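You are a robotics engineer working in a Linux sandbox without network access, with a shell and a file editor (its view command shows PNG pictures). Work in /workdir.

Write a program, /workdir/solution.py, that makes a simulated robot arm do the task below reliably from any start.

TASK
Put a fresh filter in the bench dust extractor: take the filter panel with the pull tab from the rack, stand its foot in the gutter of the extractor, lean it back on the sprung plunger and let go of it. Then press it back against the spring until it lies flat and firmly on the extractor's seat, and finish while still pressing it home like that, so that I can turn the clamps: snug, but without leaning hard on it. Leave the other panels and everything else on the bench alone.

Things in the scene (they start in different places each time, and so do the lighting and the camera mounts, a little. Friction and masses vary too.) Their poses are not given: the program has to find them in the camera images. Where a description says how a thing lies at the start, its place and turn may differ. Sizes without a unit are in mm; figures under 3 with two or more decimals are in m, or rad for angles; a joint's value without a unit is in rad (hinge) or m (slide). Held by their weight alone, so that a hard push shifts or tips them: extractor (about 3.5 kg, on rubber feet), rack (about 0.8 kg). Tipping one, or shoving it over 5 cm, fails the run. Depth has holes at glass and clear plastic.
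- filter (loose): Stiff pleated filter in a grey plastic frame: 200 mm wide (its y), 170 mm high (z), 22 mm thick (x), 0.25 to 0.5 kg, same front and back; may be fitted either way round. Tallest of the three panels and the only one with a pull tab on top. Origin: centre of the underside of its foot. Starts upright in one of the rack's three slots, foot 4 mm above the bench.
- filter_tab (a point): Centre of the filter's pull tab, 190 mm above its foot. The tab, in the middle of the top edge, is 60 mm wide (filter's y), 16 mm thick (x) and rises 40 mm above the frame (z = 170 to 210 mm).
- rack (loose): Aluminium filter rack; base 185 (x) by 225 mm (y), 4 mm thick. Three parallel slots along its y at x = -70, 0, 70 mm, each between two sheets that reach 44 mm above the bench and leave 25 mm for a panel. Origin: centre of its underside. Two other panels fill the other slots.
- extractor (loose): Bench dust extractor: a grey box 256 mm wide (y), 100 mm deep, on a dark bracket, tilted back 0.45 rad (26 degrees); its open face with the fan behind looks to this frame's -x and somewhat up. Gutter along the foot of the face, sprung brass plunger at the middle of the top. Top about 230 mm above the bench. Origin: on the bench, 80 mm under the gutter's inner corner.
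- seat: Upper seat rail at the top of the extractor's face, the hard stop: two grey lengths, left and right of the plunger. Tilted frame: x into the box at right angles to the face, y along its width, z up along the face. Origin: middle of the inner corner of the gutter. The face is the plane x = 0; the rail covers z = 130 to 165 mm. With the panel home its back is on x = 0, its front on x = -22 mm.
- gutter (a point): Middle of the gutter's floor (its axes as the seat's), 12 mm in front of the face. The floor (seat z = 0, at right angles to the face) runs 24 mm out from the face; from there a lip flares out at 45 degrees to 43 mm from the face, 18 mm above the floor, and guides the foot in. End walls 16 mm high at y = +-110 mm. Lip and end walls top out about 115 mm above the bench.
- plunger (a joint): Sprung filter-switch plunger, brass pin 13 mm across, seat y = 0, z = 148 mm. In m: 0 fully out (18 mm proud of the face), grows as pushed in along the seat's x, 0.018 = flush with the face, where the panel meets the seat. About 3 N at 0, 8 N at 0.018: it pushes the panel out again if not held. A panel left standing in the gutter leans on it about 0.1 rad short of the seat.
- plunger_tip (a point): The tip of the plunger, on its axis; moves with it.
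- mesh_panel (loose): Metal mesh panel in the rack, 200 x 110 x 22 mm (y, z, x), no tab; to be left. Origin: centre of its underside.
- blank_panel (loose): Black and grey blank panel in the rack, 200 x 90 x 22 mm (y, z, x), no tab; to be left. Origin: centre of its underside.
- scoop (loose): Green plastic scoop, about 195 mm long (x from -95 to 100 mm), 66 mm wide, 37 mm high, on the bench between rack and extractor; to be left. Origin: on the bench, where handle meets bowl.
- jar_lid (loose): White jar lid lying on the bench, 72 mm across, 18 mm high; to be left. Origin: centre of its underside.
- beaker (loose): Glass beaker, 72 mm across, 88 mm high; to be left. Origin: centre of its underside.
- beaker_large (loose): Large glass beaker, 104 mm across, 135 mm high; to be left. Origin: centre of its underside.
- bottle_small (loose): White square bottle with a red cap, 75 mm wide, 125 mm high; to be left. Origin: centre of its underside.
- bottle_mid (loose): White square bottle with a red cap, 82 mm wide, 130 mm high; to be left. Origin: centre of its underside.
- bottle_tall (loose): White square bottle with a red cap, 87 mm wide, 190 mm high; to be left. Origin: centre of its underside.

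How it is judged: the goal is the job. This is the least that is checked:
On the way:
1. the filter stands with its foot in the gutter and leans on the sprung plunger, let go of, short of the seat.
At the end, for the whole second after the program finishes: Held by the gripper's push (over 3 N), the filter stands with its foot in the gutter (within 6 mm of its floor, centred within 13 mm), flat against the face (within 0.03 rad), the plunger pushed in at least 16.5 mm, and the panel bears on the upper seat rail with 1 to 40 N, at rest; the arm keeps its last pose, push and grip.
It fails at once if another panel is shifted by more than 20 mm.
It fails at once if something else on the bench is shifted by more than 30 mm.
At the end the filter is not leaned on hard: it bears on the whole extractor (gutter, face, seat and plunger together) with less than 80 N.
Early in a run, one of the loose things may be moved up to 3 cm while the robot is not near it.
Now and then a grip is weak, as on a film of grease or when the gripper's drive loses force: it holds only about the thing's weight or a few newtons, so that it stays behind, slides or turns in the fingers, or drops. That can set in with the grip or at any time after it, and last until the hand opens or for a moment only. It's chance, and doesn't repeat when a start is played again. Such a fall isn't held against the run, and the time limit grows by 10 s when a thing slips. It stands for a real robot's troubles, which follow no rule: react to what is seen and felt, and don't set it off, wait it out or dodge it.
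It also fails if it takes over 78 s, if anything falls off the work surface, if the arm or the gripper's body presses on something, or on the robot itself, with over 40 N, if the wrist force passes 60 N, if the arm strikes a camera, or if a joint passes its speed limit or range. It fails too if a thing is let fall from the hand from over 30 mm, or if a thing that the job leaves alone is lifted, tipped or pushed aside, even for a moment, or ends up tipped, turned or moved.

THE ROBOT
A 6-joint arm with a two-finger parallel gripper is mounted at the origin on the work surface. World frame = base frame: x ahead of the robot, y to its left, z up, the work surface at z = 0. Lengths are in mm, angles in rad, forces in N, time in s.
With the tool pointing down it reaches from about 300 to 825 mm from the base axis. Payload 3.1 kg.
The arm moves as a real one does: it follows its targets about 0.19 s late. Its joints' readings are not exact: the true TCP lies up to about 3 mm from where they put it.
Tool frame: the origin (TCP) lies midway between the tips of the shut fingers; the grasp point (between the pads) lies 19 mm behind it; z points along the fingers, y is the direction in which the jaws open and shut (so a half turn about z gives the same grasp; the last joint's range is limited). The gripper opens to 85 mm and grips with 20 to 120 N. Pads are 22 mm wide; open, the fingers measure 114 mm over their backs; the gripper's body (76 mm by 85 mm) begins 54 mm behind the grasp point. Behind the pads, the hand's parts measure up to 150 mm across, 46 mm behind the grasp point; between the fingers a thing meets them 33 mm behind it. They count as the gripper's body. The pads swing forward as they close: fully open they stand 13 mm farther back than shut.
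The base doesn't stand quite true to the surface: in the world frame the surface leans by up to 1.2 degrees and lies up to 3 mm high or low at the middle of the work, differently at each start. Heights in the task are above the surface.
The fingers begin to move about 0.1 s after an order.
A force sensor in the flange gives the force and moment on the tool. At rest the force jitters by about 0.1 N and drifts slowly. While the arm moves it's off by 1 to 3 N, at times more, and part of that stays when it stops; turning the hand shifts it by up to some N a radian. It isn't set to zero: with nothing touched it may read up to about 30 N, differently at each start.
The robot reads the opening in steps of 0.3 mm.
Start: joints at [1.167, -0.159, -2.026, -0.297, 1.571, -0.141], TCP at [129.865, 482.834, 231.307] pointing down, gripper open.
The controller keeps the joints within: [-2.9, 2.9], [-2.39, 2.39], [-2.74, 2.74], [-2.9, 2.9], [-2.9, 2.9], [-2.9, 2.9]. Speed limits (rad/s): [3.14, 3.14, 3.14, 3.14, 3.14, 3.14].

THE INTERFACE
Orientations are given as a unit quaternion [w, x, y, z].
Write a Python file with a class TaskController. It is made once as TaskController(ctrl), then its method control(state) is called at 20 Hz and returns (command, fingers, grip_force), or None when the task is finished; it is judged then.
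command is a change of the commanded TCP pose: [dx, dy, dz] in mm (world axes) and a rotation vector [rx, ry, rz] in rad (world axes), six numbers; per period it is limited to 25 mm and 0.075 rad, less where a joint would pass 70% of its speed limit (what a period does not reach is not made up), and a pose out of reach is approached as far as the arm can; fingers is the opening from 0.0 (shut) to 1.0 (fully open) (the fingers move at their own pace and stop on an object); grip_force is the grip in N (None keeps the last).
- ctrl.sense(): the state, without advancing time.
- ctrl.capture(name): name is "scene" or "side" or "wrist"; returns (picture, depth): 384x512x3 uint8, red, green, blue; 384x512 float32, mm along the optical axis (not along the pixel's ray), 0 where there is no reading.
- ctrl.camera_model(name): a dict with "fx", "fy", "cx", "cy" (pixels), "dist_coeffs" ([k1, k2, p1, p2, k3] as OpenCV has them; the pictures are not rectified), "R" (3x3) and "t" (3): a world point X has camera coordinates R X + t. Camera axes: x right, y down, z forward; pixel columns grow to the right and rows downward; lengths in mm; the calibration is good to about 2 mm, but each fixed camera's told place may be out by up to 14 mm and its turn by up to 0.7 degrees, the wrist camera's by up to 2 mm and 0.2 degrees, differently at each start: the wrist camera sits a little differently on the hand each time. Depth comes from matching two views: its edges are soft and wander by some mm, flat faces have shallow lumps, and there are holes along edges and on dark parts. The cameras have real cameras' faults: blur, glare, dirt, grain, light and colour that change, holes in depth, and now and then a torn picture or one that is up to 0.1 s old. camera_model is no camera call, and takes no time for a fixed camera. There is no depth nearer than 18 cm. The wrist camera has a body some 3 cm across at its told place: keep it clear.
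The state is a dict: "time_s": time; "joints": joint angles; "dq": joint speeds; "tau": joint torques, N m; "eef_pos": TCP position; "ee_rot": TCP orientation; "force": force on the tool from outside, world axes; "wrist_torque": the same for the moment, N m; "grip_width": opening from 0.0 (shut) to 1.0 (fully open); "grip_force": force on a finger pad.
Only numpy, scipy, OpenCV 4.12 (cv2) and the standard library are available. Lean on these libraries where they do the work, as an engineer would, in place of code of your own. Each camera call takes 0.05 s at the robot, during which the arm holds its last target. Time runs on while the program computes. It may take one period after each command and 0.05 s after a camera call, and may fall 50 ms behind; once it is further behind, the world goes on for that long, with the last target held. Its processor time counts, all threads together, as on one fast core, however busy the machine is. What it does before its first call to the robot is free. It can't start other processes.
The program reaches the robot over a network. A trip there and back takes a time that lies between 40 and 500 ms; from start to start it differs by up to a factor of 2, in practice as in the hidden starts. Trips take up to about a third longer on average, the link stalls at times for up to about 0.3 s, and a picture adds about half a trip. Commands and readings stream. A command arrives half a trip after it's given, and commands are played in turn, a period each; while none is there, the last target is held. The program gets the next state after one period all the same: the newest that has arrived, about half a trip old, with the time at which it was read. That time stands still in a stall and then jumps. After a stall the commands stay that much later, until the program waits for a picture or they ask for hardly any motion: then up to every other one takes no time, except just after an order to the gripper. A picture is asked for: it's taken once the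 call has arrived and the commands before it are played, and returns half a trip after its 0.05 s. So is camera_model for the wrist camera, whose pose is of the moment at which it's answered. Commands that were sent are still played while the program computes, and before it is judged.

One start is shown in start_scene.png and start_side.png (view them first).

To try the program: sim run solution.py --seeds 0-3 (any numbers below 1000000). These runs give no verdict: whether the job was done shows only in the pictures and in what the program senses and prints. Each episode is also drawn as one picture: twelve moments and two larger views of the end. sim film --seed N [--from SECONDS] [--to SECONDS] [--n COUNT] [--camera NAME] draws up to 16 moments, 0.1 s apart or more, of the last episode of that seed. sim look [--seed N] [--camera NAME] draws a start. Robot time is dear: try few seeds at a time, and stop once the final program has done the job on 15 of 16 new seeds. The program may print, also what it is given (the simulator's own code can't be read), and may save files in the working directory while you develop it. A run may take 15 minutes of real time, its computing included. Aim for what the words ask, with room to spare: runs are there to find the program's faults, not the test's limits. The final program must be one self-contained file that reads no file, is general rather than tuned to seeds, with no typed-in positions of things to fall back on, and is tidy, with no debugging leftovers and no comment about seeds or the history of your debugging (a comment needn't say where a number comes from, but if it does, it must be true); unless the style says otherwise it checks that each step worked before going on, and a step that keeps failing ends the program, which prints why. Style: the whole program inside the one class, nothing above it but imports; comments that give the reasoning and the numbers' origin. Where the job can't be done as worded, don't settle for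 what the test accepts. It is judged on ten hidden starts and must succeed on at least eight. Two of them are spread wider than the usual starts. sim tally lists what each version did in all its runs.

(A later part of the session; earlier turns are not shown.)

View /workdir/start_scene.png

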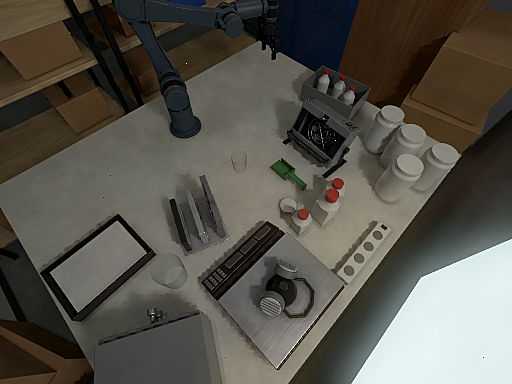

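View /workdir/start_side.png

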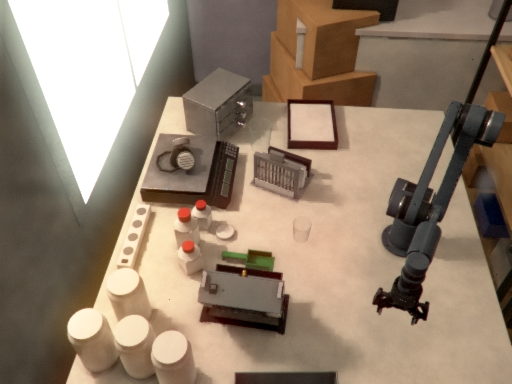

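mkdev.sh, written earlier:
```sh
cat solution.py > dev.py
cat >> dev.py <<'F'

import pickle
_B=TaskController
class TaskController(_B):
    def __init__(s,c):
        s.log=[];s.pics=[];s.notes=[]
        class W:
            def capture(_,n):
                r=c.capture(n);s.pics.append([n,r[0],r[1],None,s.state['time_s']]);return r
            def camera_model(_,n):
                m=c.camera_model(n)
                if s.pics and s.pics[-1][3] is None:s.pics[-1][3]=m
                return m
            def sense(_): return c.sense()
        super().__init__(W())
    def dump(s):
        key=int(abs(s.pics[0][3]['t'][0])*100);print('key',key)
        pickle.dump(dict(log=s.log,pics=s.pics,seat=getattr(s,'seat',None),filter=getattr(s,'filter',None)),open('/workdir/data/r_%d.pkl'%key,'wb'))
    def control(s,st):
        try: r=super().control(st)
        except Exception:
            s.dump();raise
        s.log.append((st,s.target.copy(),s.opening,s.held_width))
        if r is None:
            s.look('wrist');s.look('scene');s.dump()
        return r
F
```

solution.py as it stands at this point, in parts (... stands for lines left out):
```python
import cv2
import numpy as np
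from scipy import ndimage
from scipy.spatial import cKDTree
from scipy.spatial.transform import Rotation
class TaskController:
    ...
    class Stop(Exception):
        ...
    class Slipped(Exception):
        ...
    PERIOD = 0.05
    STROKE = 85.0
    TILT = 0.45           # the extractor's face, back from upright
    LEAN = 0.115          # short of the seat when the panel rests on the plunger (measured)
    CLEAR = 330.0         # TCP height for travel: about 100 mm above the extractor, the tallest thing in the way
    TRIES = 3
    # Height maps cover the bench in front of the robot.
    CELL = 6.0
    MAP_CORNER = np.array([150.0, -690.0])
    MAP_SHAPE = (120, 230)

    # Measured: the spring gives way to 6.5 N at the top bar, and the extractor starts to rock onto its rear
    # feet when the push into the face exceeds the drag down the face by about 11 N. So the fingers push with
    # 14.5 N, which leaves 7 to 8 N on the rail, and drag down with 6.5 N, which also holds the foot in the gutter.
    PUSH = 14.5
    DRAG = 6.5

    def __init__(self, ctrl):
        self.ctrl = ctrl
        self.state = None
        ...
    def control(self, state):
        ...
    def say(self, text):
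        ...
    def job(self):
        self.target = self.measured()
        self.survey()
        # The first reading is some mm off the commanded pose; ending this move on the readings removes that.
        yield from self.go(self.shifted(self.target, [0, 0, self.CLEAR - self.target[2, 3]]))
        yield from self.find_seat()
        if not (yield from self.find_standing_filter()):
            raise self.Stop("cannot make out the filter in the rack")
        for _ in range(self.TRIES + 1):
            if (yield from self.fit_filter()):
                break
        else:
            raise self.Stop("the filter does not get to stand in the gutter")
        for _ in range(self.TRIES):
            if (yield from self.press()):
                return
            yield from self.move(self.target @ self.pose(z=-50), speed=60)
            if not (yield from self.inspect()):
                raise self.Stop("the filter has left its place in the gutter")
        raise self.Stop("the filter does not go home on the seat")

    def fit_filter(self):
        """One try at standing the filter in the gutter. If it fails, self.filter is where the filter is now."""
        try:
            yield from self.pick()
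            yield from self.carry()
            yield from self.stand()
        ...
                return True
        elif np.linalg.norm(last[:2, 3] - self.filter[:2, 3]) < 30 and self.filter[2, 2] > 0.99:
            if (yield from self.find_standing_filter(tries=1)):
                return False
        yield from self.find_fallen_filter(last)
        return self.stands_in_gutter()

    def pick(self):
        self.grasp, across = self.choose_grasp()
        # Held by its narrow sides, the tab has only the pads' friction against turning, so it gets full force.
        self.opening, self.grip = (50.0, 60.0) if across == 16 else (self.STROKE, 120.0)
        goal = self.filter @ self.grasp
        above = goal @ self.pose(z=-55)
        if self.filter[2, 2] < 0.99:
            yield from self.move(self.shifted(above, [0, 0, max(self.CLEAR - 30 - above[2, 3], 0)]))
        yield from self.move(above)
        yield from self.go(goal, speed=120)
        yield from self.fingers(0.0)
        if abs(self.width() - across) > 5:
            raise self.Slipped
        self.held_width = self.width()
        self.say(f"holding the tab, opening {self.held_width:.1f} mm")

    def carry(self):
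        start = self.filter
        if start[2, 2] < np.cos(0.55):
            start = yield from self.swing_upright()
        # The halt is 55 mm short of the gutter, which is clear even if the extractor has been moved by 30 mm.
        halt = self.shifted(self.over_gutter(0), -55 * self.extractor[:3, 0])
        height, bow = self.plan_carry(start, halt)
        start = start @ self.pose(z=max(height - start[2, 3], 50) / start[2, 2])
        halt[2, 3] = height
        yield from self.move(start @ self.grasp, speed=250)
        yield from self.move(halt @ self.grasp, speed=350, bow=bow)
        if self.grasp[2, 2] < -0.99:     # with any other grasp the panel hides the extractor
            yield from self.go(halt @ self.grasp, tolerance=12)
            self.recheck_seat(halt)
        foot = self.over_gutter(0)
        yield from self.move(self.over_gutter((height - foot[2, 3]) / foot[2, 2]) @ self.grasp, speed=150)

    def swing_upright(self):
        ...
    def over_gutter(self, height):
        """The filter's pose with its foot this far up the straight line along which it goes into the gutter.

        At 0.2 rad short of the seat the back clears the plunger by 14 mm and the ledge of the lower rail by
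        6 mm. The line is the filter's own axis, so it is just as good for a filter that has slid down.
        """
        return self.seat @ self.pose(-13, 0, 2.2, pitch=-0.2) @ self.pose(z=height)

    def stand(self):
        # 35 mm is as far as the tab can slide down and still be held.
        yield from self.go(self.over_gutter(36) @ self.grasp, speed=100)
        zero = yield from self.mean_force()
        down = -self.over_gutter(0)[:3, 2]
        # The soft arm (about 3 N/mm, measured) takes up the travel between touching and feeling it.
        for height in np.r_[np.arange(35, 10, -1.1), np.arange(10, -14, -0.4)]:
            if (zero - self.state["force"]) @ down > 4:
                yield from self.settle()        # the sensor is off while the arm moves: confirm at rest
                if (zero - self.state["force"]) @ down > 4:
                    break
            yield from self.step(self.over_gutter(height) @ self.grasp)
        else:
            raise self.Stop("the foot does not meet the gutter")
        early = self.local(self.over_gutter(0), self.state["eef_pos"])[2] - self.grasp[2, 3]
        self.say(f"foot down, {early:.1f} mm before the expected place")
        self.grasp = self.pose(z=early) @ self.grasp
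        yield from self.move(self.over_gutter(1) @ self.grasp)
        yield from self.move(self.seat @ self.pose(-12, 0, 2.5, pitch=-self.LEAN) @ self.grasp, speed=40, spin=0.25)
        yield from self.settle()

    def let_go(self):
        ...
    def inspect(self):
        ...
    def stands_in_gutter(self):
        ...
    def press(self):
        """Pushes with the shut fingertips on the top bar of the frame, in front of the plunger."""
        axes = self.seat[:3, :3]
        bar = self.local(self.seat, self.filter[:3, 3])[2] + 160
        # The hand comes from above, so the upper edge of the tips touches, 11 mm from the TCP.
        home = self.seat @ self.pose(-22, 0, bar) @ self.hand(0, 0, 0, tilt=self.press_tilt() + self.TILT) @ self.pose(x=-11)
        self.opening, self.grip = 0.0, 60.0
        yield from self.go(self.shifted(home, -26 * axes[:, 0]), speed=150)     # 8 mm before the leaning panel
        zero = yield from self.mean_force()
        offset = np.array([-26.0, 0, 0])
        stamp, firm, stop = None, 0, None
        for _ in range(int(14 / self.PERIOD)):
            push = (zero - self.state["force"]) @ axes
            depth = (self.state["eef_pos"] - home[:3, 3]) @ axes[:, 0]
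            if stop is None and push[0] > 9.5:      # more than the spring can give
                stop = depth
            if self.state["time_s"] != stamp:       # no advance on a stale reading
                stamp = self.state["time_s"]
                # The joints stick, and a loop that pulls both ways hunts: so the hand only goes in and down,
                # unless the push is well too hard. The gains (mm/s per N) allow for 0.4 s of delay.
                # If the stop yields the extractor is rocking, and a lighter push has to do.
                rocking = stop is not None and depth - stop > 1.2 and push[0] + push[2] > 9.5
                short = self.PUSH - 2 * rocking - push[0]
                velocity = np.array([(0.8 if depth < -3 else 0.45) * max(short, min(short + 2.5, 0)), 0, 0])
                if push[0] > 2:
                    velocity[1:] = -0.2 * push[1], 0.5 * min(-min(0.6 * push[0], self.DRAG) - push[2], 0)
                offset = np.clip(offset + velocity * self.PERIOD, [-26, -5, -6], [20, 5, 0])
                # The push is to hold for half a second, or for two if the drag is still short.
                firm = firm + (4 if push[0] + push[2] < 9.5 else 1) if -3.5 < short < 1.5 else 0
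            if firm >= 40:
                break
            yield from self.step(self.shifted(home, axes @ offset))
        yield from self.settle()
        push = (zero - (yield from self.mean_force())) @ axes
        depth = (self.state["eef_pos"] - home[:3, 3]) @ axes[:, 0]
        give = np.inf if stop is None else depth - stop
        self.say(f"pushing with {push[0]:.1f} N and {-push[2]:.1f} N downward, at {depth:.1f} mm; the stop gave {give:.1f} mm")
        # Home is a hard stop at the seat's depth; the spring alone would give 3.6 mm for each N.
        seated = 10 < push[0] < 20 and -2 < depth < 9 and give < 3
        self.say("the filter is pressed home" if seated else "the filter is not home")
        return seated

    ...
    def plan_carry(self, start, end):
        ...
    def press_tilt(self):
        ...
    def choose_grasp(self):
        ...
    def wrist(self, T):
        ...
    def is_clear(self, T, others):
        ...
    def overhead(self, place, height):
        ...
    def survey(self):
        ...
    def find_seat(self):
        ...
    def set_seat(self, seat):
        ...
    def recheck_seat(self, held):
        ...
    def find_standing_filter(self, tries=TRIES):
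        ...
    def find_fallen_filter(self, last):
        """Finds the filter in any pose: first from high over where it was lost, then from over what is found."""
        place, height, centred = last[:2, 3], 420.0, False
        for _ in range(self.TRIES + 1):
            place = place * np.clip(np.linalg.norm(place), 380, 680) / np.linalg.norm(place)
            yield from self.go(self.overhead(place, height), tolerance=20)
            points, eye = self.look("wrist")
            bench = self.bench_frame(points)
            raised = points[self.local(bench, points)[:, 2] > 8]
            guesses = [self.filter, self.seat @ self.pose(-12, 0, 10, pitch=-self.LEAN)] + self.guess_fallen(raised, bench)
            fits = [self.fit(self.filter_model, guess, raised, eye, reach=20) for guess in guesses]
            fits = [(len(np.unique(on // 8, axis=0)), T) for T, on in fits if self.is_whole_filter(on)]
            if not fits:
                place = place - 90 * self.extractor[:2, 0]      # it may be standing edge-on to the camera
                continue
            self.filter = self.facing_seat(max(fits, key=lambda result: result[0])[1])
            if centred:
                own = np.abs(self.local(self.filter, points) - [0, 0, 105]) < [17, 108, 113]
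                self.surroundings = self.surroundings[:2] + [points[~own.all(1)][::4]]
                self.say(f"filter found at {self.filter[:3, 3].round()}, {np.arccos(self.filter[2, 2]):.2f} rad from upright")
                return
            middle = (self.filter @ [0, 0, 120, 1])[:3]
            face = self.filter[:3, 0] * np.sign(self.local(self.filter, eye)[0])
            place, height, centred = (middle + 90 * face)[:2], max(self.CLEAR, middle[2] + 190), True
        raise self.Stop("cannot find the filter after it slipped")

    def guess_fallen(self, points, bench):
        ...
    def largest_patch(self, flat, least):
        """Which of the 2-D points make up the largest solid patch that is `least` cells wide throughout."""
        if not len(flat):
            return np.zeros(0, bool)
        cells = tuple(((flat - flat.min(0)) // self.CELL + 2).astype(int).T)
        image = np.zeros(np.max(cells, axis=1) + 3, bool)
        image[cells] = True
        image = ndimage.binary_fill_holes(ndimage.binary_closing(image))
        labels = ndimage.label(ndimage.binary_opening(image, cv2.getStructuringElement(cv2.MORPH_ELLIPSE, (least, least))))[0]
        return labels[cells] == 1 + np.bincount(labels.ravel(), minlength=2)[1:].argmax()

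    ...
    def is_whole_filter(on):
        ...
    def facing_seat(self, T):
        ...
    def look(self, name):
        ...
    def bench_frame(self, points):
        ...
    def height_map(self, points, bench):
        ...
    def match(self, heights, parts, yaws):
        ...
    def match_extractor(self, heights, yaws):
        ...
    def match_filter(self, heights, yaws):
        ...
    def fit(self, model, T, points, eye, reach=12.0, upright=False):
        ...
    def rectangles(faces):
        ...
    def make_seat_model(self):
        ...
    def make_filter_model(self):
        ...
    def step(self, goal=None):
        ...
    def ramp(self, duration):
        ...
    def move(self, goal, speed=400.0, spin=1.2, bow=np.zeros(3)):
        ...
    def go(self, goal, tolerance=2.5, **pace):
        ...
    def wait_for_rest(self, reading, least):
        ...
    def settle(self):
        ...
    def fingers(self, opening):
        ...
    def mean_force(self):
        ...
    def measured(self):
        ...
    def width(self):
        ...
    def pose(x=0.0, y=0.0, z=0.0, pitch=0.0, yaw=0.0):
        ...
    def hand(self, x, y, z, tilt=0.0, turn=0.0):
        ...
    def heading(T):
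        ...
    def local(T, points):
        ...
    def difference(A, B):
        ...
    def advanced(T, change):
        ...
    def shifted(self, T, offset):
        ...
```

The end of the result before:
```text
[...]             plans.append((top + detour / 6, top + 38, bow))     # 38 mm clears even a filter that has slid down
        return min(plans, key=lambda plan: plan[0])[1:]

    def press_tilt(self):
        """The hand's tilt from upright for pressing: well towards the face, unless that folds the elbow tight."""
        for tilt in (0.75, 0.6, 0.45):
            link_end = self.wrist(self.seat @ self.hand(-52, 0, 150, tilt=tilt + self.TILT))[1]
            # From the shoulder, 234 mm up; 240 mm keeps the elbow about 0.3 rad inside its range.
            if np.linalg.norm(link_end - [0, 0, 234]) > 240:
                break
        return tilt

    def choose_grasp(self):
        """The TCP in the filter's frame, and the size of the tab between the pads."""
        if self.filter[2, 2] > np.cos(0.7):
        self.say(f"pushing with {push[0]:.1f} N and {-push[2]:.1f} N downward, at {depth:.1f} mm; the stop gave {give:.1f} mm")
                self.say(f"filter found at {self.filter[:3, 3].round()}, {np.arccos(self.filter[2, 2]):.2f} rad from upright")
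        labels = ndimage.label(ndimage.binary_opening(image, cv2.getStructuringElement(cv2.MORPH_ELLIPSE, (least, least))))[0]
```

```bash
cd /workdir; python3 - <<'E'
s=open('solution.py').read()
def rep(a,b,n=1):
    global s
    assert s.count(a)==n,a
    s=s.replace(a,b)
rep("fit_filter(","try_to_stand(",2)
rep("-0.2 * push[1]","-0.3 * push[1]");rep("[-26, -5, -6], [20, 5, 0]","[-26, -8, -6], [20, 8, 0]")
rep("     # with any other grasp the panel hides the extractor","     # the usual grasp, in which the camera sees the extractor past the panel")
rep('''    # 14.5 N, which leaves 7 to 8 N on the rail, and drag down with 6.5 N, which also holds the foot in the gutter.''',
'''    # 14.5 N, about 7 N of it for the rail, and drag down with 6.5 N, which also holds the foot in the gutter.''')
rep('''                # The joints stick, and a loop that pulls both ways hunts: so the hand only goes in and down,
                # unless the push is well too hard. The gains (mm/s per N) allow for 0.4 s of delay.
                # If the stop yields the extractor is rocking, and a lighter push has to do.
                rocking = stop is not None and depth - stop > 1.2 and push[0] + push[2] > 9.5
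                short = self.PUSH - 2 * rocking - push[0]
                velocity = np.array([(0.8 if depth < -3 else 0.45) * max(short, min(short + 2.5, 0)), 0, 0])
                if push[0] > 2:
''','''                balanced = push[0] + push[2] < 9.5
                # If the stop yields, the extractor is rocking and a lighter push has to do.
                rocking = stop is not None and depth - stop > 1.2 and not balanced
                short = self.PUSH - 2 * rocking - push[0]
                # The joints stick, which makes a loop that pulls both ways hunt. So the hand only goes in and
                # down, unless the push is 2.5 N too hard. The gains (mm/s per N) allow for 0.4 s of delay.
                velocity = np.array([(0.8 if depth < -3 else 0.45) * max(short, min(short + 2.5, 0)), 0, 0])
                if push[0] > 2:     # in contact: no force sideways, and no more drag than friction carries
''')
rep("(4 if push[0] + push[2] < 9.5 else 1)","(4 if balanced else 1)")
rep('''        self.say(f"pushing with {push[0]:.1f} N and {-push[2]:.1f} N downward, at {depth:.1f} mm; the stop gave {give:.1f} mm")
''','''        self.say(f"pushing with {push[0]:.1f} N ({-push[2]:.1f} N down the face, {push[1]:.1f} N sideways) "
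                 f"at {depth:.1f} mm; the stop gave {give:.1f} mm")
''')
rep('''                self.say(f"filter found at {self.filter[:3, 3].round()}, {np.arccos(self.filter[2, 2]):.2f} rad from upright")
''','''                lean = np.arccos(self.filter[2, 2])
                self.say(f"filter found at {self.filter[:3, 3].round()}, {lean:.2f} rad from upright")
''')
rep('''        labels = ndimage.label(ndimage.binary_opening(image, cv2.getStructuringElement(cv2.MORPH_ELLIPSE, (least, least))))[0]
''','''        disc = cv2.getStructuringElement(cv2.MORPH_ELLIPSE, (least, least))
        labels = ndimage.label(ndimage.binary_opening(image, disc))[0]
''')
rep('''        home = self.seat @ self.pose(-22, 0, bar) @ self.hand(0, 0, 0, tilt=self.press_tilt() + self.TILT) @ self.pose(x=-11)
''','''        home = self.seat @ self.hand(-22, 0, bar, tilt=self.press_tilt() + self.TILT) @ self.pose(x=-11)
''')
rep('''        self.say(f"foot down, {early:.1f} mm before the expected place")
        self.grasp = self.pose(z=early) @ self.grasp
''','''        self.say(f"foot down, {early:.1f} mm before the expected place")
        # The touch tells where the foot really is: unload it and lean the panel back about it, onto the plunger.
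        self.grasp = self.pose(z=early) @ self.grasp
''')
rep("# 8 mm before the leaning panel","# 8 mm or more before the panel")
rep('''    def pick(self):
        self.grasp, across''','''    def pick(self):
        """Takes the tab. The opening tells whether it is really between the pads."""
        self.grasp, across''')
rep('''    def carry(self):
        start''','''    def carry(self):
        """Lifts the filter along its own axis and brings it over the gutter, as low as is safe."""
        start''')
rep('''    def stand(self):
''','''    def stand(self):
        """Lowers the foot until it is felt to touch, and leans the panel back."""
''')
open('solution.py','w').write(s)
E
awk 'length>125' solution.py; sim run solution.py --seeds 100-107
```

```text
seed 100: ran (40.24 s, 0.66 s of it while the program computed)
  peaks (forces smoothed over 0.04 s; joint_speed as a share of its limit): {'wrist_N': 20.16, 'joint_speed': 0.45}
  printed:
    [ 6.7 s] seat at [510. 145.  84.], heading 1.30
    [ 9.8 s] filter at [469. -96.   8.], heading 1.52
    [13.3 s] holding the tab, opening 15.1 mm
    [23.0 s] foot down, 0.2 mm before the expected place
    [29.2 s] the filter stands in the gutter: foot at (-11.6, -2.3, 0.1) mm in the seat's frame, 0.112 rad short of the seat
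    [38.8 s] pushing with 17.9 N (9.2 N down the face, -3.3 N sideways) at 4.0 mm; the stop gave 0.5 mm
    [38.8 s] the filter is pressed home
seed 101: ran (42.09 s, 0.49 s of it while the program computed)
  peaks (forces smoothed over 0.04 s; joint_speed as a share of its limit): {'wrist_N': 15.99, 'joint_speed': 0.42}
  printed:
    [ 6.5 s] seat at [559. 322.  78.], heading 1.63
    [10.2 s] filter at [506. -65.   4.], heading 1.24
    [13.5 s] holding the tab, opening 15.1 mm
    [23.8 s] foot down, 0.4 mm before the expected place
    [29.8 s] the filter stands in the gutter: foot at (-11.2, -3.5, 0.5) mm in the seat's frame, 0.117 rad short of the seat
    [40.6 s] pushing with 14.3 N (6.6 N down the face, -1.5 N sideways) at 3.5 mm; the stop gave 0.2 mm
    [40.6 s] the filter is pressed home
seed 102: ran (40.83 s, 0.52 s of it while the program computed)
  peaks (forces smoothed over 0.04 s; joint_speed as a share of its limit): {'wrist_N': 21.21, 'joint_speed': 0.45}
  printed:
    [ 6.4 s] seat at [537. 188.  86.], heading 1.45
    [ 9.9 s] filter at [505. -77.   5.], heading 1.61
    [13.5 s] holding the tab, opening 15.1 mm
    [23.6 s] foot down, -1.0 mm before the expected place
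    [29.7 s] the filter stands in the gutter: foot at (-11.6, 0.3, 0.5) mm in the seat's frame, 0.117 rad short of the seat
    [39.4 s] pushing with 16.4 N (8.8 N down the face, 1.8 N sideways) at 2.0 mm; the stop gave 0.3 mm
    [39.4 s] the filter is pressed home
seed 103: ran (37.24 s, 0.55 s of it while the program computed)
  peaks (forces smoothed over 0.04 s; joint_speed as a share of its limit): {'wrist_N': 20.38, 'joint_speed': 0.52}
  printed:
    [ 6.6 s] seat at [421. 176.  80.], heading 1.79
    [10.1 s] filter at [457. -60.   4.], heading 1.55
    [13.4 s] holding the tab, opening 15.1 mm
    [22.2 s] foot down, 0.6 mm before the expected place
    [28.1 s] the filter stands in the gutter: foot at (-13.1, -3.7, -0.3) mm in the seat's frame, 0.105 rad short of the seat
    [35.8 s] pushing with 17.3 N (11.2 N down the face, -5.1 N sideways) at 3.5 mm; the stop gave 0.4 mm
    [35.8 s] the filter is pressed home
seed 104: ran (45.69 s, 0.72 s of it while the program computed)
  peaks (forces smoothed over 0.04 s; joint_speed as a share of its limit): {'wrist_N': 18.22, 'joint_speed': 0.42}
  printed:
    [ 7.9 s] seat at [637. 160.  87.], heading 1.35
    [11.0 s] filter at [ 532. -310.    7.], heading 1.54
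    [14.4 s] holding the tab, opening 15.1 mm
    [15.1 s] the filter has slipped
    [17.6 s] filter at [ 529. -312.    7.], heading 1.54
    [21.0 s] holding the tab, opening 15.1 mm
    [30.4 s] foot down, 3.2 mm before the expected place
    [36.4 s] the filter stands in the gutter: foot at (-12.1, -0.8, -0.2) mm in the seat's frame, 0.115 rad short of the seat
    [44.3 s] pushing with 16.1 N (6.2 N down the face, -5.4 N sideways) at 4.1 mm; the stop gave 0.5 mm
    [44.3 s] the filter is pressed home
seed 105: ran (51.12 s, 0.73 s of it while the program computed)
  peaks (forces smoothed over 0.04 s; joint_speed as a share of its limit): {'wrist_N': 16.63, 'joint_speed': 0.42}
  printed:
    [ 6.4 s] seat at [452. 371.  88.], heading 1.58
    [10.0 s] filter at [ 530. -163.   11.], heading 1.42
    [13.8 s] holding the tab, opening 15.1 mm
    [14.5 s] the filter has slipped
    [17.2 s] filter at [ 529. -164.   11.], heading 1.42
    [20.8 s] holding the tab, opening 15.1 mm
    [31.9 s] foot down, -1.2 mm before the expected place
    [38.2 s] the filter stands in the gutter: foot at (-11.4, -2.3, 0.3) mm in the seat's frame, 0.122 rad short of the seat
    [49.6 s] pushing with 16.2 N (4.9 N down the face, -0.0 N sideways) at 2.8 mm; the stop gave 0.5 mm
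    [49.6 s] the filter is pressed home
seed 106: ran (38.9 s, 0.63 s of it while the program computed)
  peaks (forces smoothed over 0.04 s; joint_speed as a share of its limit): {'wrist_N': 19.22, 'joint_speed': 0.45}
  printed:
    [ 6.4 s] seat at [484. 286.  88.], heading 1.55
    [ 9.5 s] filter at [ 507. -221.    6.], heading 1.89
    [13.1 s] holding the tab, opening 15.1 mm
    [23.1 s] foot down, -0.8 mm before the expected place
    [29.2 s] the filter stands in the gutter: foot at (-12.6, -0.2, 0.0) mm in the seat's frame, 0.113 rad short of the seat
    [37.5 s] pushing with 17.5 N (7.1 N down the face, -4.5 N sideways) at 3.3 mm; the stop gave 0.5 mm
    [37.5 s] the filter is pressed home
seed 107: ran (40.72 s, 0.65 s of it while the program computed)
  peaks (forces smoothed over 0.04 s; joint_speed as a share of its limit): {'wrist_N': 19.91, 'joint_speed': 0.43}
  printed:
    [ 7.3 s] seat at [603. 226.  81.], heading 1.72
    [10.5 s] filter at [ 502. -235.    7.], heading 2.27
    [13.9 s] holding the tab, opening 15.1 mm
    [24.6 s] foot down, -1.3 mm before the expected place
    [30.7 s] the filter stands in the gutter: foot at (-11.3, -1.3, 0.7) mm in the seat's frame, 0.123 rad short of the seat
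    [39.2 s] pushing with 16.7 N (9.5 N down the face, -4.7 N sideways) at 0.9 mm; the stop gave 0.4 mm
    [39.2 s] the filter is pressed home
seed 100 drawn, picture: /workdir/pics/film_36_100.png
seed 101 drawn, picture: /workdir/pics/film_36_101.png
seed 102 drawn, picture: /workdir/pics/film_36_102.png
seed 103 drawn, picture: /workdir/pics/film_36_103.png
seed 104 drawn, picture: /workdir/pics/film_36_104.png
seed 105 drawn, picture: /workdir/pics/film_36_105.png
seed 106 drawn, picture: /workdir/pics/film_36_106.png
seed 107 drawn, picture: /workdir/pics/film_36_107.png
8 run
```

```bash
cd /workdir; sim run solution.py --seeds 108-115; python3 - <<'E'
import cv2,glob,numpy as np
T=[]
for s in range(100,116):
    im=cv2.imread(sorted(glob.glob('/workdir/pics/film_*_%d.png'%s))[-1]);t=cv2.resize(im[675:,:600],(480,360),interpolation=cv2.INTER_AREA);cv2.putText(t,str(s),(400,25),0,.8,(0,0,255),2);T.append(t)
cv2.imwrite('/workdir/v.png',np.vstack([np.hstack(T[i:i+4]) for i in range(0,16,4)]))
T=[]
for s in range(100,116):
    im=cv2.imread(sorted(glob.glob('/workdir/pics/film_*_%d.png'%s))[-1]);t=np.hstack([im[30:190,40:270],im[480:640,940:1170]]);t=cv2.resize(t,None,fx=1.45,fy=1.45,interpolation=cv2.INTER_CUBIC);cv2.putText(t,str(s),(5,25),0,.8,(0,0,255),2);T.append(t)
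T+=[T[0]*0]*2
cv2.imwrite('/workdir/v0.png',np.vstack([np.hstack(T[i:i+3]) for i in range(0,18,3)]))
E
```

View /workdir/v.png

View /workdir/v0.png

```text
seed 108: ran (37.33 s, 0.67 s of it while the program computed)
  peaks (forces smoothed over 0.04 s; joint_speed as a share of its limit): {'wrist_N': 20.45, 'joint_speed': 0.5}
  printed:
    [ 6.8 s] seat at [469. 112.  84.], heading 1.48
    [ 9.7 s] filter at [ 424. -232.    4.], heading 2.01
    [13.1 s] holding the tab, opening 15.1 mm
    [22.3 s] foot down, 0.6 mm before the expected place
    [28.2 s] the filter stands in the gutter: foot at (-11.9, -3.6, 0.6) mm in the seat's frame, 0.112 rad short of the seat
    [35.9 s] pushing with 17.7 N (8.6 N down the face, -4.8 N sideways) at 2.7 mm; the stop gave 0.5 mm
    [35.9 s] the filter is pressed home
seed 109: ran (39.23 s, 0.65 s of it while the program computed)
  peaks (forces smoothed over 0.04 s; joint_speed as a share of its limit): {'wrist_N': 18.16, 'joint_speed': 0.44}
  printed:
    [ 6.9 s] seat at [576. 145.  83.], heading 1.47
    [ 9.9 s] filter at [ 522. -241.   13.], heading 1.67
    [13.5 s] holding the tab, opening 15.1 mm
    [23.9 s] foot down, -1.3 mm before the expected place
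    [29.9 s] the filter stands in the gutter: foot at (-10.7, -0.8, 0.3) mm in the seat's frame, 0.124 rad short of the seat
    [37.8 s] pushing with 15.7 N (8.5 N down the face, -4.0 N sideways) at 3.0 mm; the stop gave 0.3 mm
    [37.8 s] the filter is pressed home
seed 110: ran (41.13 s, 0.66 s of it while the program computed)
  peaks (forces smoothed over 0.04 s; joint_speed as a share of its limit): {'wrist_N': 16.39, 'joint_speed': 0.42}
  printed:
    [ 6.6 s] seat at [624. 256.  87.], heading 1.58
    [10.3 s] filter at [ 436. -221.    5.], heading 1.22
    [13.8 s] holding the tab, opening 15.1 mm
    [25.3 s] foot down, -0.0 mm before the expected place
    [31.4 s] the filter stands in the gutter: foot at (-12.2, -1.9, 0.1) mm in the seat's frame, 0.114 rad short of the seat
    [39.7 s] pushing with 14.6 N (7.5 N down the face, -3.0 N sideways) at 3.8 mm; the stop gave 0.3 mm
    [39.7 s] the filter is pressed home
seed 111: ran (38.91 s, 0.65 s of it while the program computed)
  peaks (forces smoothed over 0.04 s; joint_speed as a share of its limit): {'wrist_N': 20.36, 'joint_speed': 0.47}
  printed:
    [ 7.0 s] seat at [530. 140.  84.], heading 1.67
    [ 9.8 s] filter at [ 503. -260.   11.], heading 2.11
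    [13.3 s] holding the tab, opening 15.1 mm
    [23.0 s] foot down, 3.7 mm before the expected place
    [29.1 s] the filter stands in the gutter: foot at (-11.7, -2.1, 0.4) mm in the seat's frame, 0.114 rad short of the seat
    [37.4 s] pushing with 16.9 N (10.3 N down the face, -4.6 N sideways) at 3.2 mm; the stop gave 0.3 mm
    [37.4 s] the filter is pressed home
seed 112: ran (43.53 s, 0.63 s of it while the program computed)
  peaks (forces smoothed over 0.04 s; joint_speed as a share of its limit): {'wrist_N': 17.19, 'joint_speed': 0.43}
  printed:
    [ 6.6 s] seat at [485. 257.  78.], heading 1.29
    [10.2 s] filter at [ 466. -108.    4.], heading 1.38
    [13.9 s] holding the tab, opening 15.1 mm
    [24.6 s] foot down, -1.0 mm before the expected place
    [31.3 s] the filter stands in the gutter: foot at (-12.4, -2.6, 0.1) mm in the seat's frame, 0.116 rad short of the seat
    [42.0 s] pushing with 14.7 N (5.8 N down the face, -1.6 N sideways) at 2.8 mm; the stop gave 0.2 mm
    [42.0 s] the filter is pressed home
seed 113: ran (38.55 s, 0.63 s of it while the program computed)
  peaks (forces smoothed over 0.04 s; joint_speed as a share of its limit): {'wrist_N': 19.03, 'joint_speed': 0.47}
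  printed:
    [ 6.7 s] seat at [519. 201.  89.], heading 1.64
    [10.2 s] filter at [ 472. -190.    9.], heading 1.44
    [13.6 s] holding the tab, opening 15.1 mm
    [23.7 s] foot down, -1.9 mm before the expected place
    [29.6 s] the filter stands in the gutter: foot at (-11.7, -0.4, 0.5) mm in the seat's frame, 0.119 rad short of the seat
    [37.1 s] pushing with 16.7 N (8.1 N down the face, -4.6 N sideways) at 1.7 mm; the stop gave 0.4 mm
    [37.1 s] the filter is pressed home
seed 114: ran (40.96 s, 0.62 s of it while the program computed)
  peaks (forces smoothed over 0.04 s; joint_speed as a share of its limit): {'wrist_N': 18.53, 'joint_speed': 0.44}
  printed:
    [ 6.6 s] seat at [529. 267.  76.], heading 1.70
    [10.7 s] filter at [ 470. -282.    5.], heading 1.08
    [14.3 s] holding the tab, opening 15.1 mm
    [25.0 s] foot down, -0.8 mm before the expected place
    [31.3 s] the filter stands in the gutter: foot at (-10.5, -0.6, 0.8) mm in the seat's frame, 0.120 rad short of the seat
    [39.5 s] pushing with 16.1 N (8.0 N down the face, -4.5 N sideways) at 2.0 mm; the stop gave 0.4 mm
    [39.5 s] the filter is pressed home
seed 115: ran (42.18 s, 0.63 s of it while the program computed)
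  peaks (forces smoothed over 0.04 s; joint_speed as a share of its limit): {'wrist_N': 18.39, 'joint_speed': 0.44}
  printed:
    [ 7.0 s] seat at [562. 273.  79.], heading 1.77
    [11.1 s] filter at [ 371. -342.    7.], heading 1.20
    [14.8 s] holding the tab, opening 15.1 mm
    [26.2 s] foot down, -2.0 mm before the expected place
    [32.3 s] the filter stands in the gutter: foot at (-10.7, -0.6, 1.4) mm in the seat's frame, 0.123 rad short of the seat
    [40.7 s] pushing with 16.4 N (8.5 N down the face, -4.0 N sideways) at 0.4 mm; the stop gave 0.4 mm
    [40.7 s] the filter is pressed home
seed 108 drawn, picture: /workdir/pics/film_44_108.png
seed 109 drawn, picture: /workdir/pics/film_44_109.png
seed 110 drawn, picture: /workdir/pics/film_44_110.png
seed 111 drawn, picture: /workdir/pics/film_44_111.png
seed 112 drawn, picture: /workdir/pics/film_44_112.png
seed 113 drawn, picture: /workdir/pics/film_44_113.png
seed 114 drawn, picture: /workdir/pics/film_44_114.png
seed 115 drawn, picture: /workdir/pics/film_44_115.png
8 run
```

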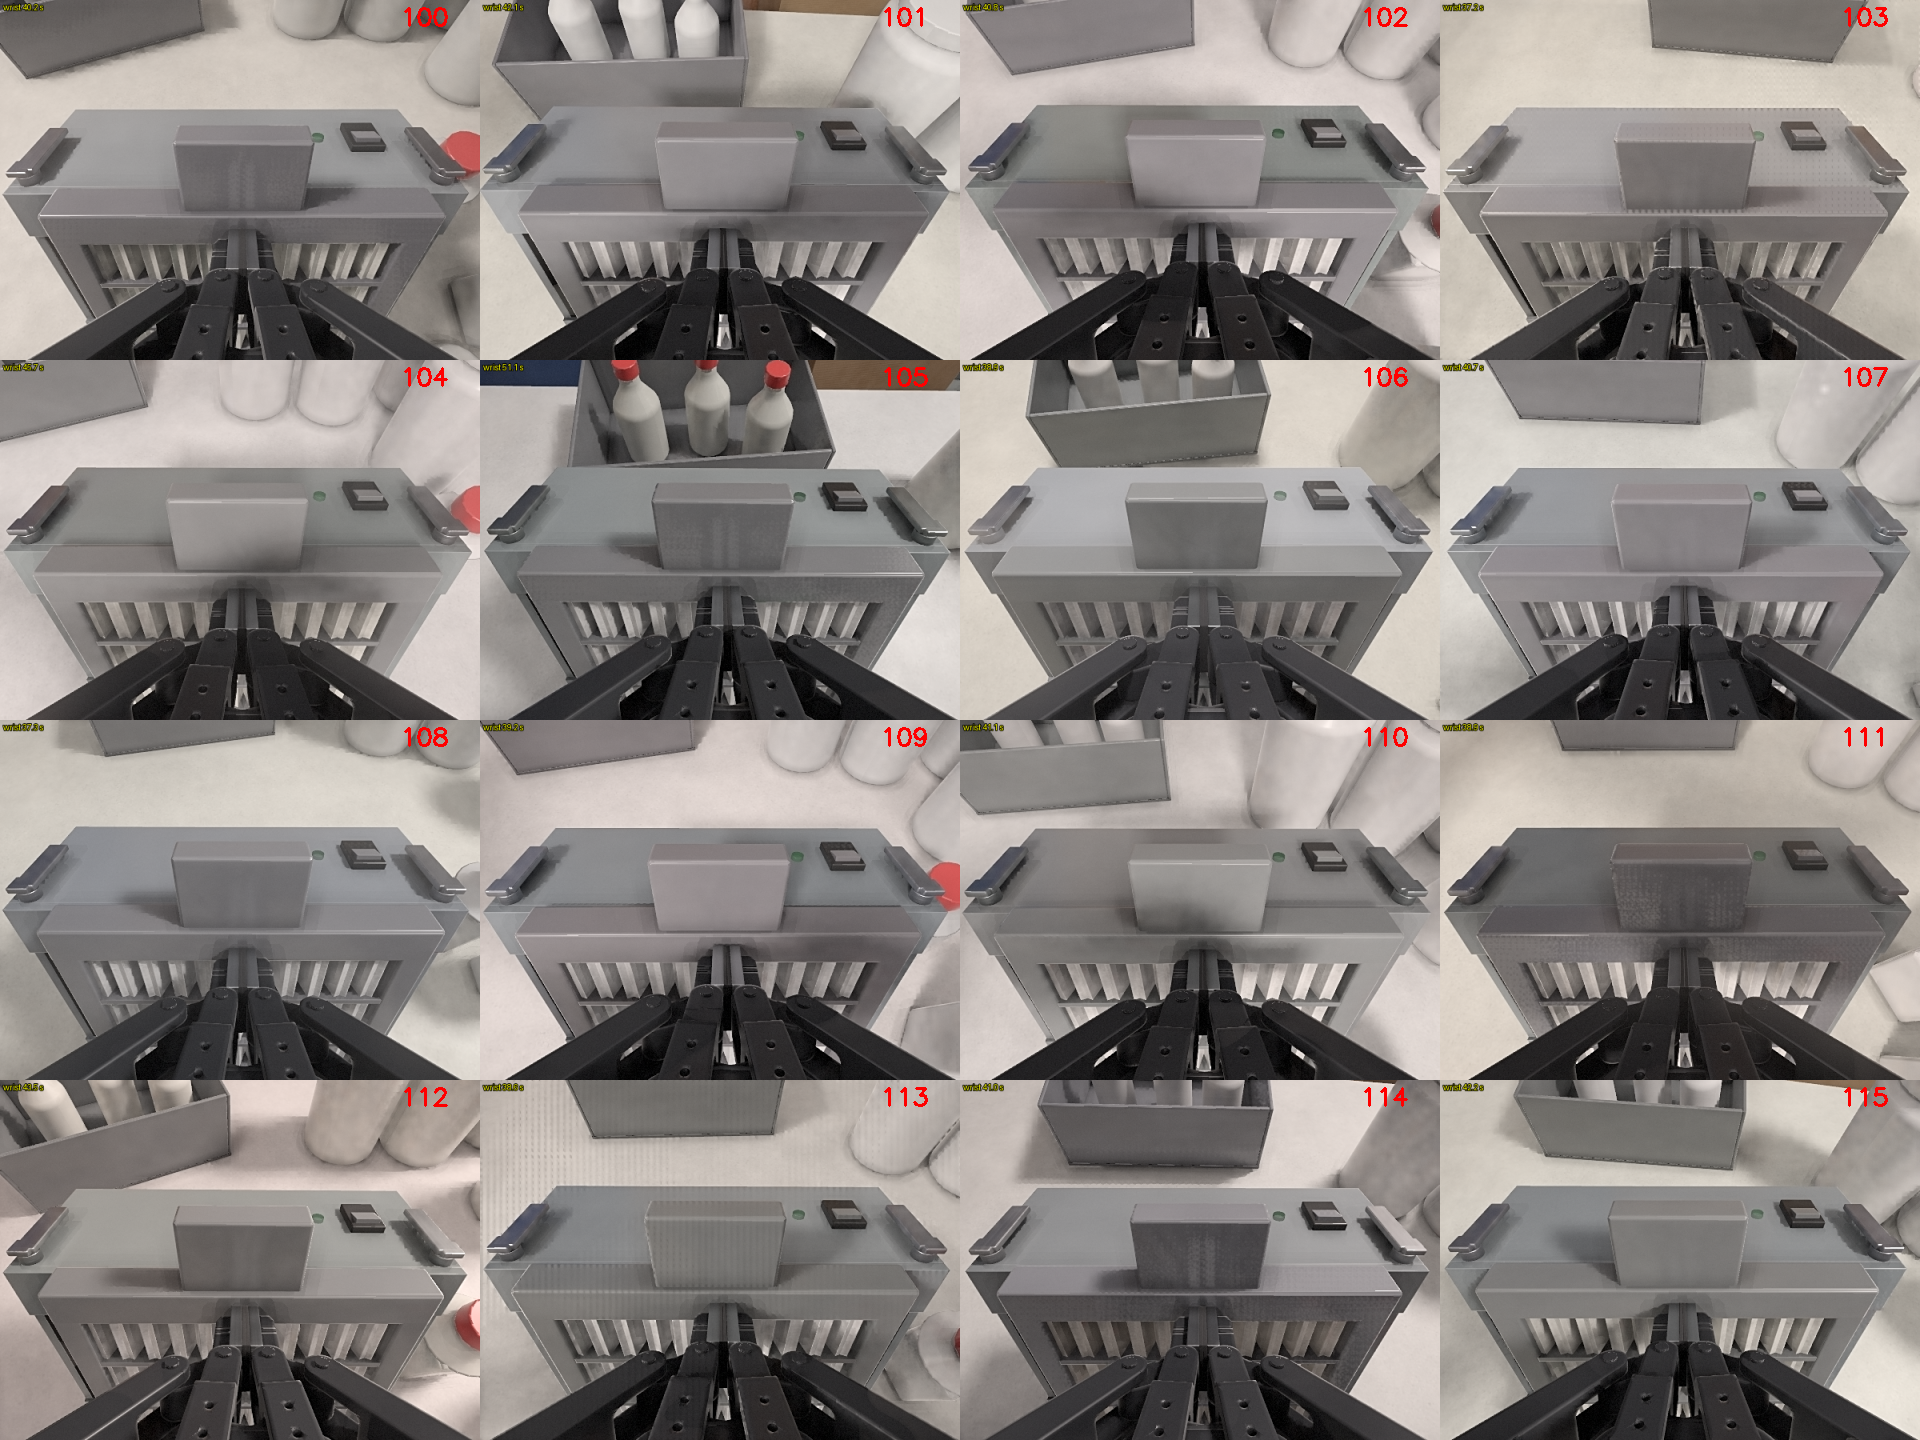

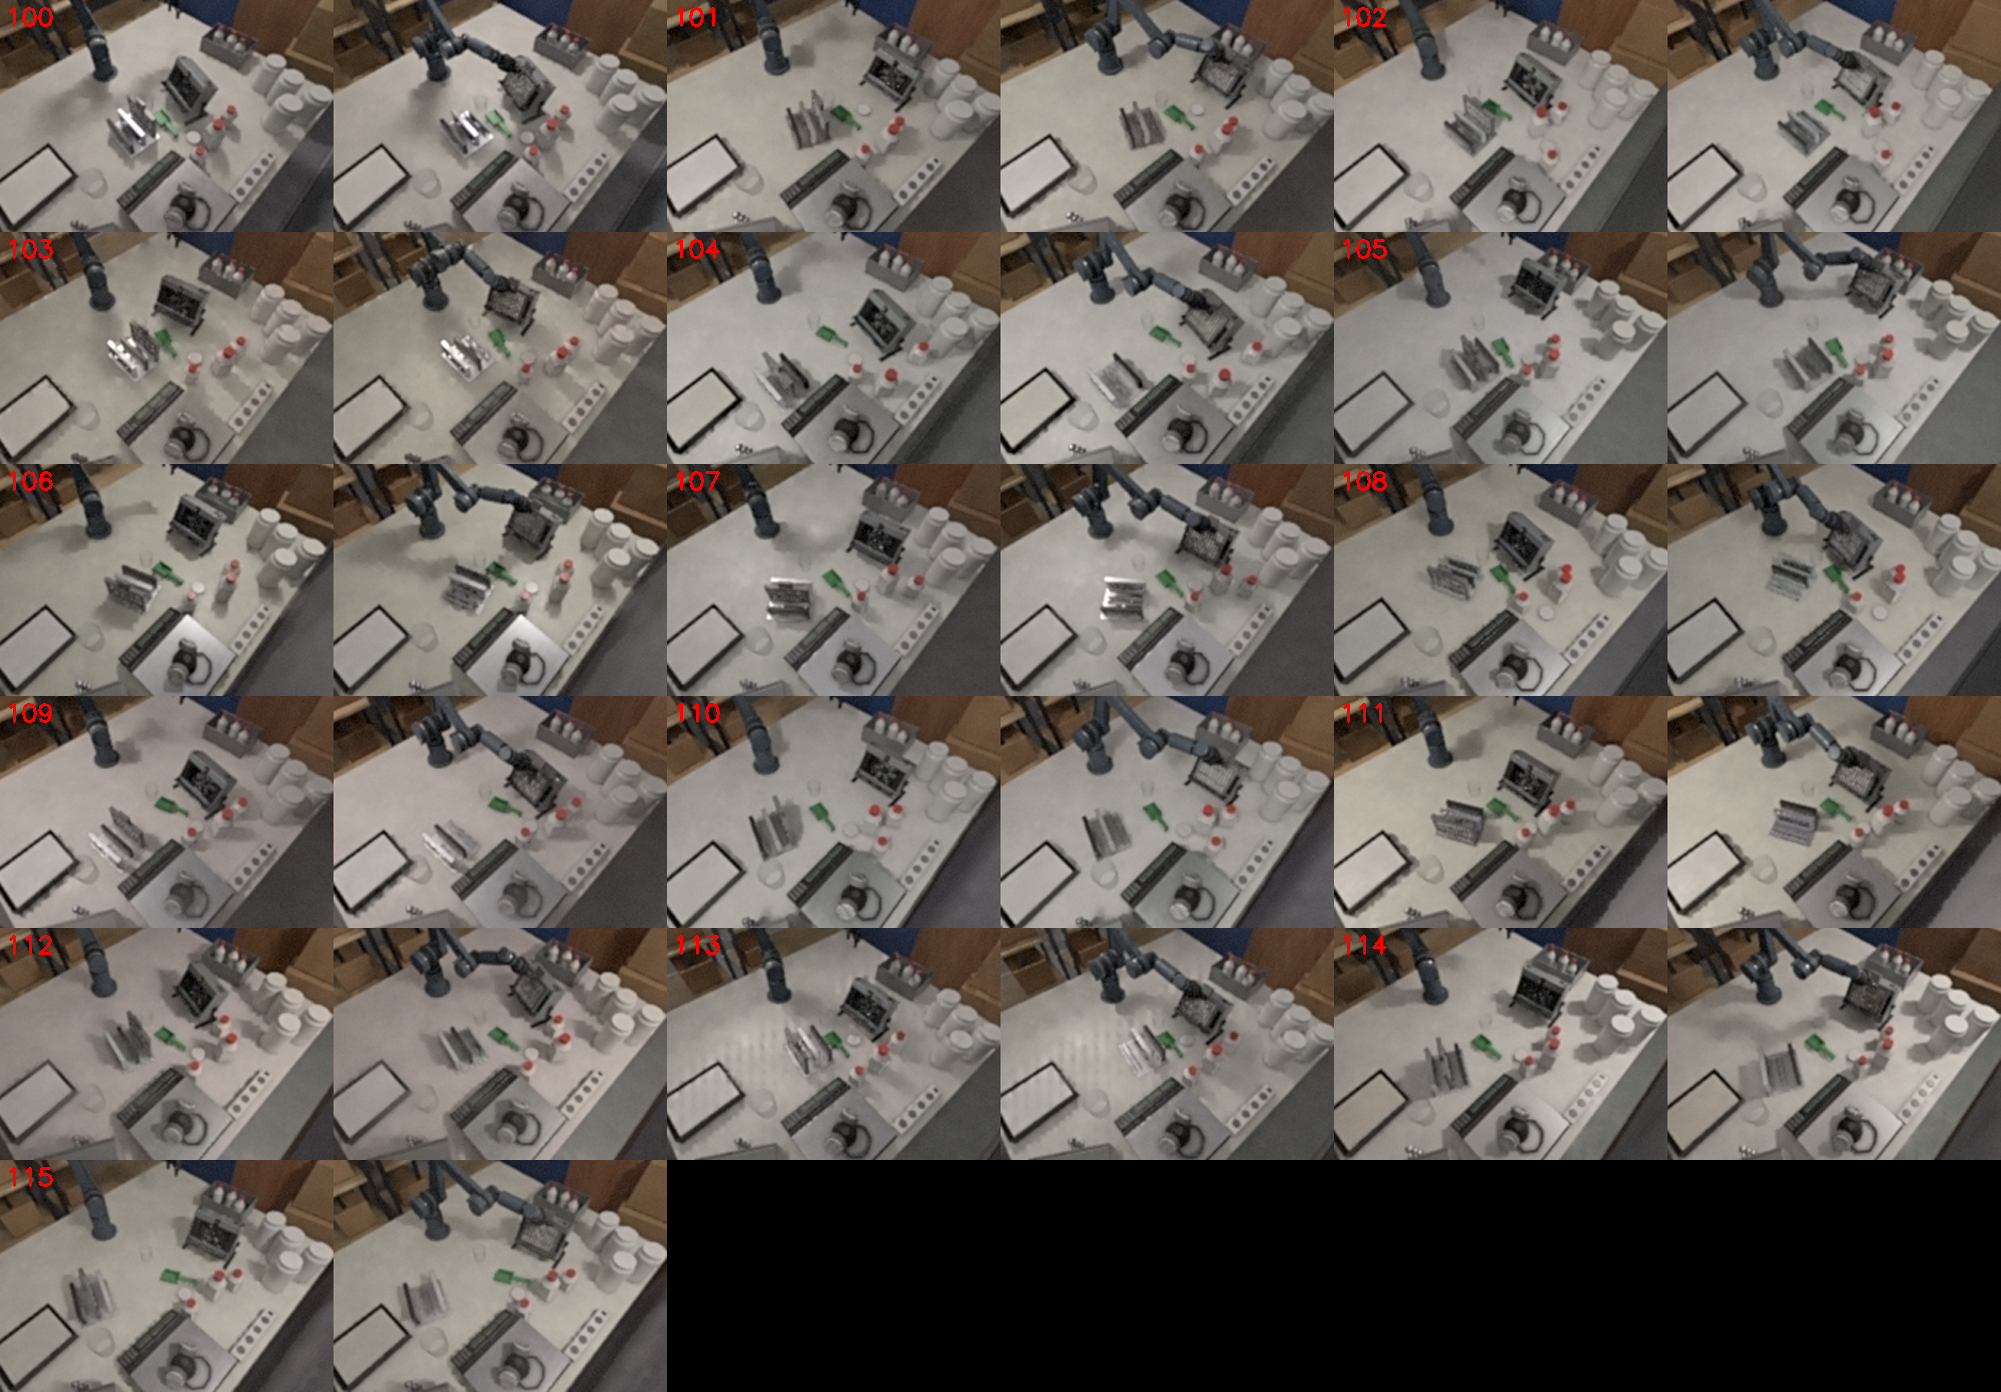

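```bash
cd /workdir; sim tally | tail -8; rm -rf [a-gktuw].py coarse.py probe*.py dev.py mkdev.sh drop.txt v*.png data __pycache__; ls; grep -niE "seed|open\(|debug" solution.py; wc -l solution.py
```

```text
version 1, probe.py: 4 runs, on seeds 0-3; peak wrist force 0 N, highest fall 0 mm, largest shift of a thing to be left alone 0 mm
version 2, probe2.py: 2 runs, on seeds 0-1; peak wrist force 2 N, highest fall 0 mm, largest shift of a thing to be left alone 0 mm
version 3, dev.py: 2 runs, on seeds 0-1; peak wrist force 19 N, highest fall 0 mm, largest shift of a thing to be left alone 1 mm
version 4, dev.py: 8 runs, on seeds 2-9; peak wrist force 26 N, highest fall 0 mm, largest shift of a thing to be left alone 0 mm
version 5, dev.py: 4 runs, on seeds 5,9-11; peak wrist force 22 N, highest fall 0 mm, largest shift of a thing to be left alone 1 mm
version 6, dev.py: 4 runs, on seeds 1,4,7,11; peak wrist force 22 N, highest fall 125 mm, largest shift of a thing to be left alone 50 mm
version 7, dev.py: 4 runs, on seeds 12-15; peak wrist force 23 N, highest fall 109 mm, largest shift of a thing to be left alone 4 mm
version 8, solution.py as it stands: 16 runs, on seeds 100-115; peak wrist force 21 N, highest fall 0 mm, largest shift of a thing to be left alone 3 mm
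pics
solution.py
start_scene.png
start_side.png
744 solution.py
```

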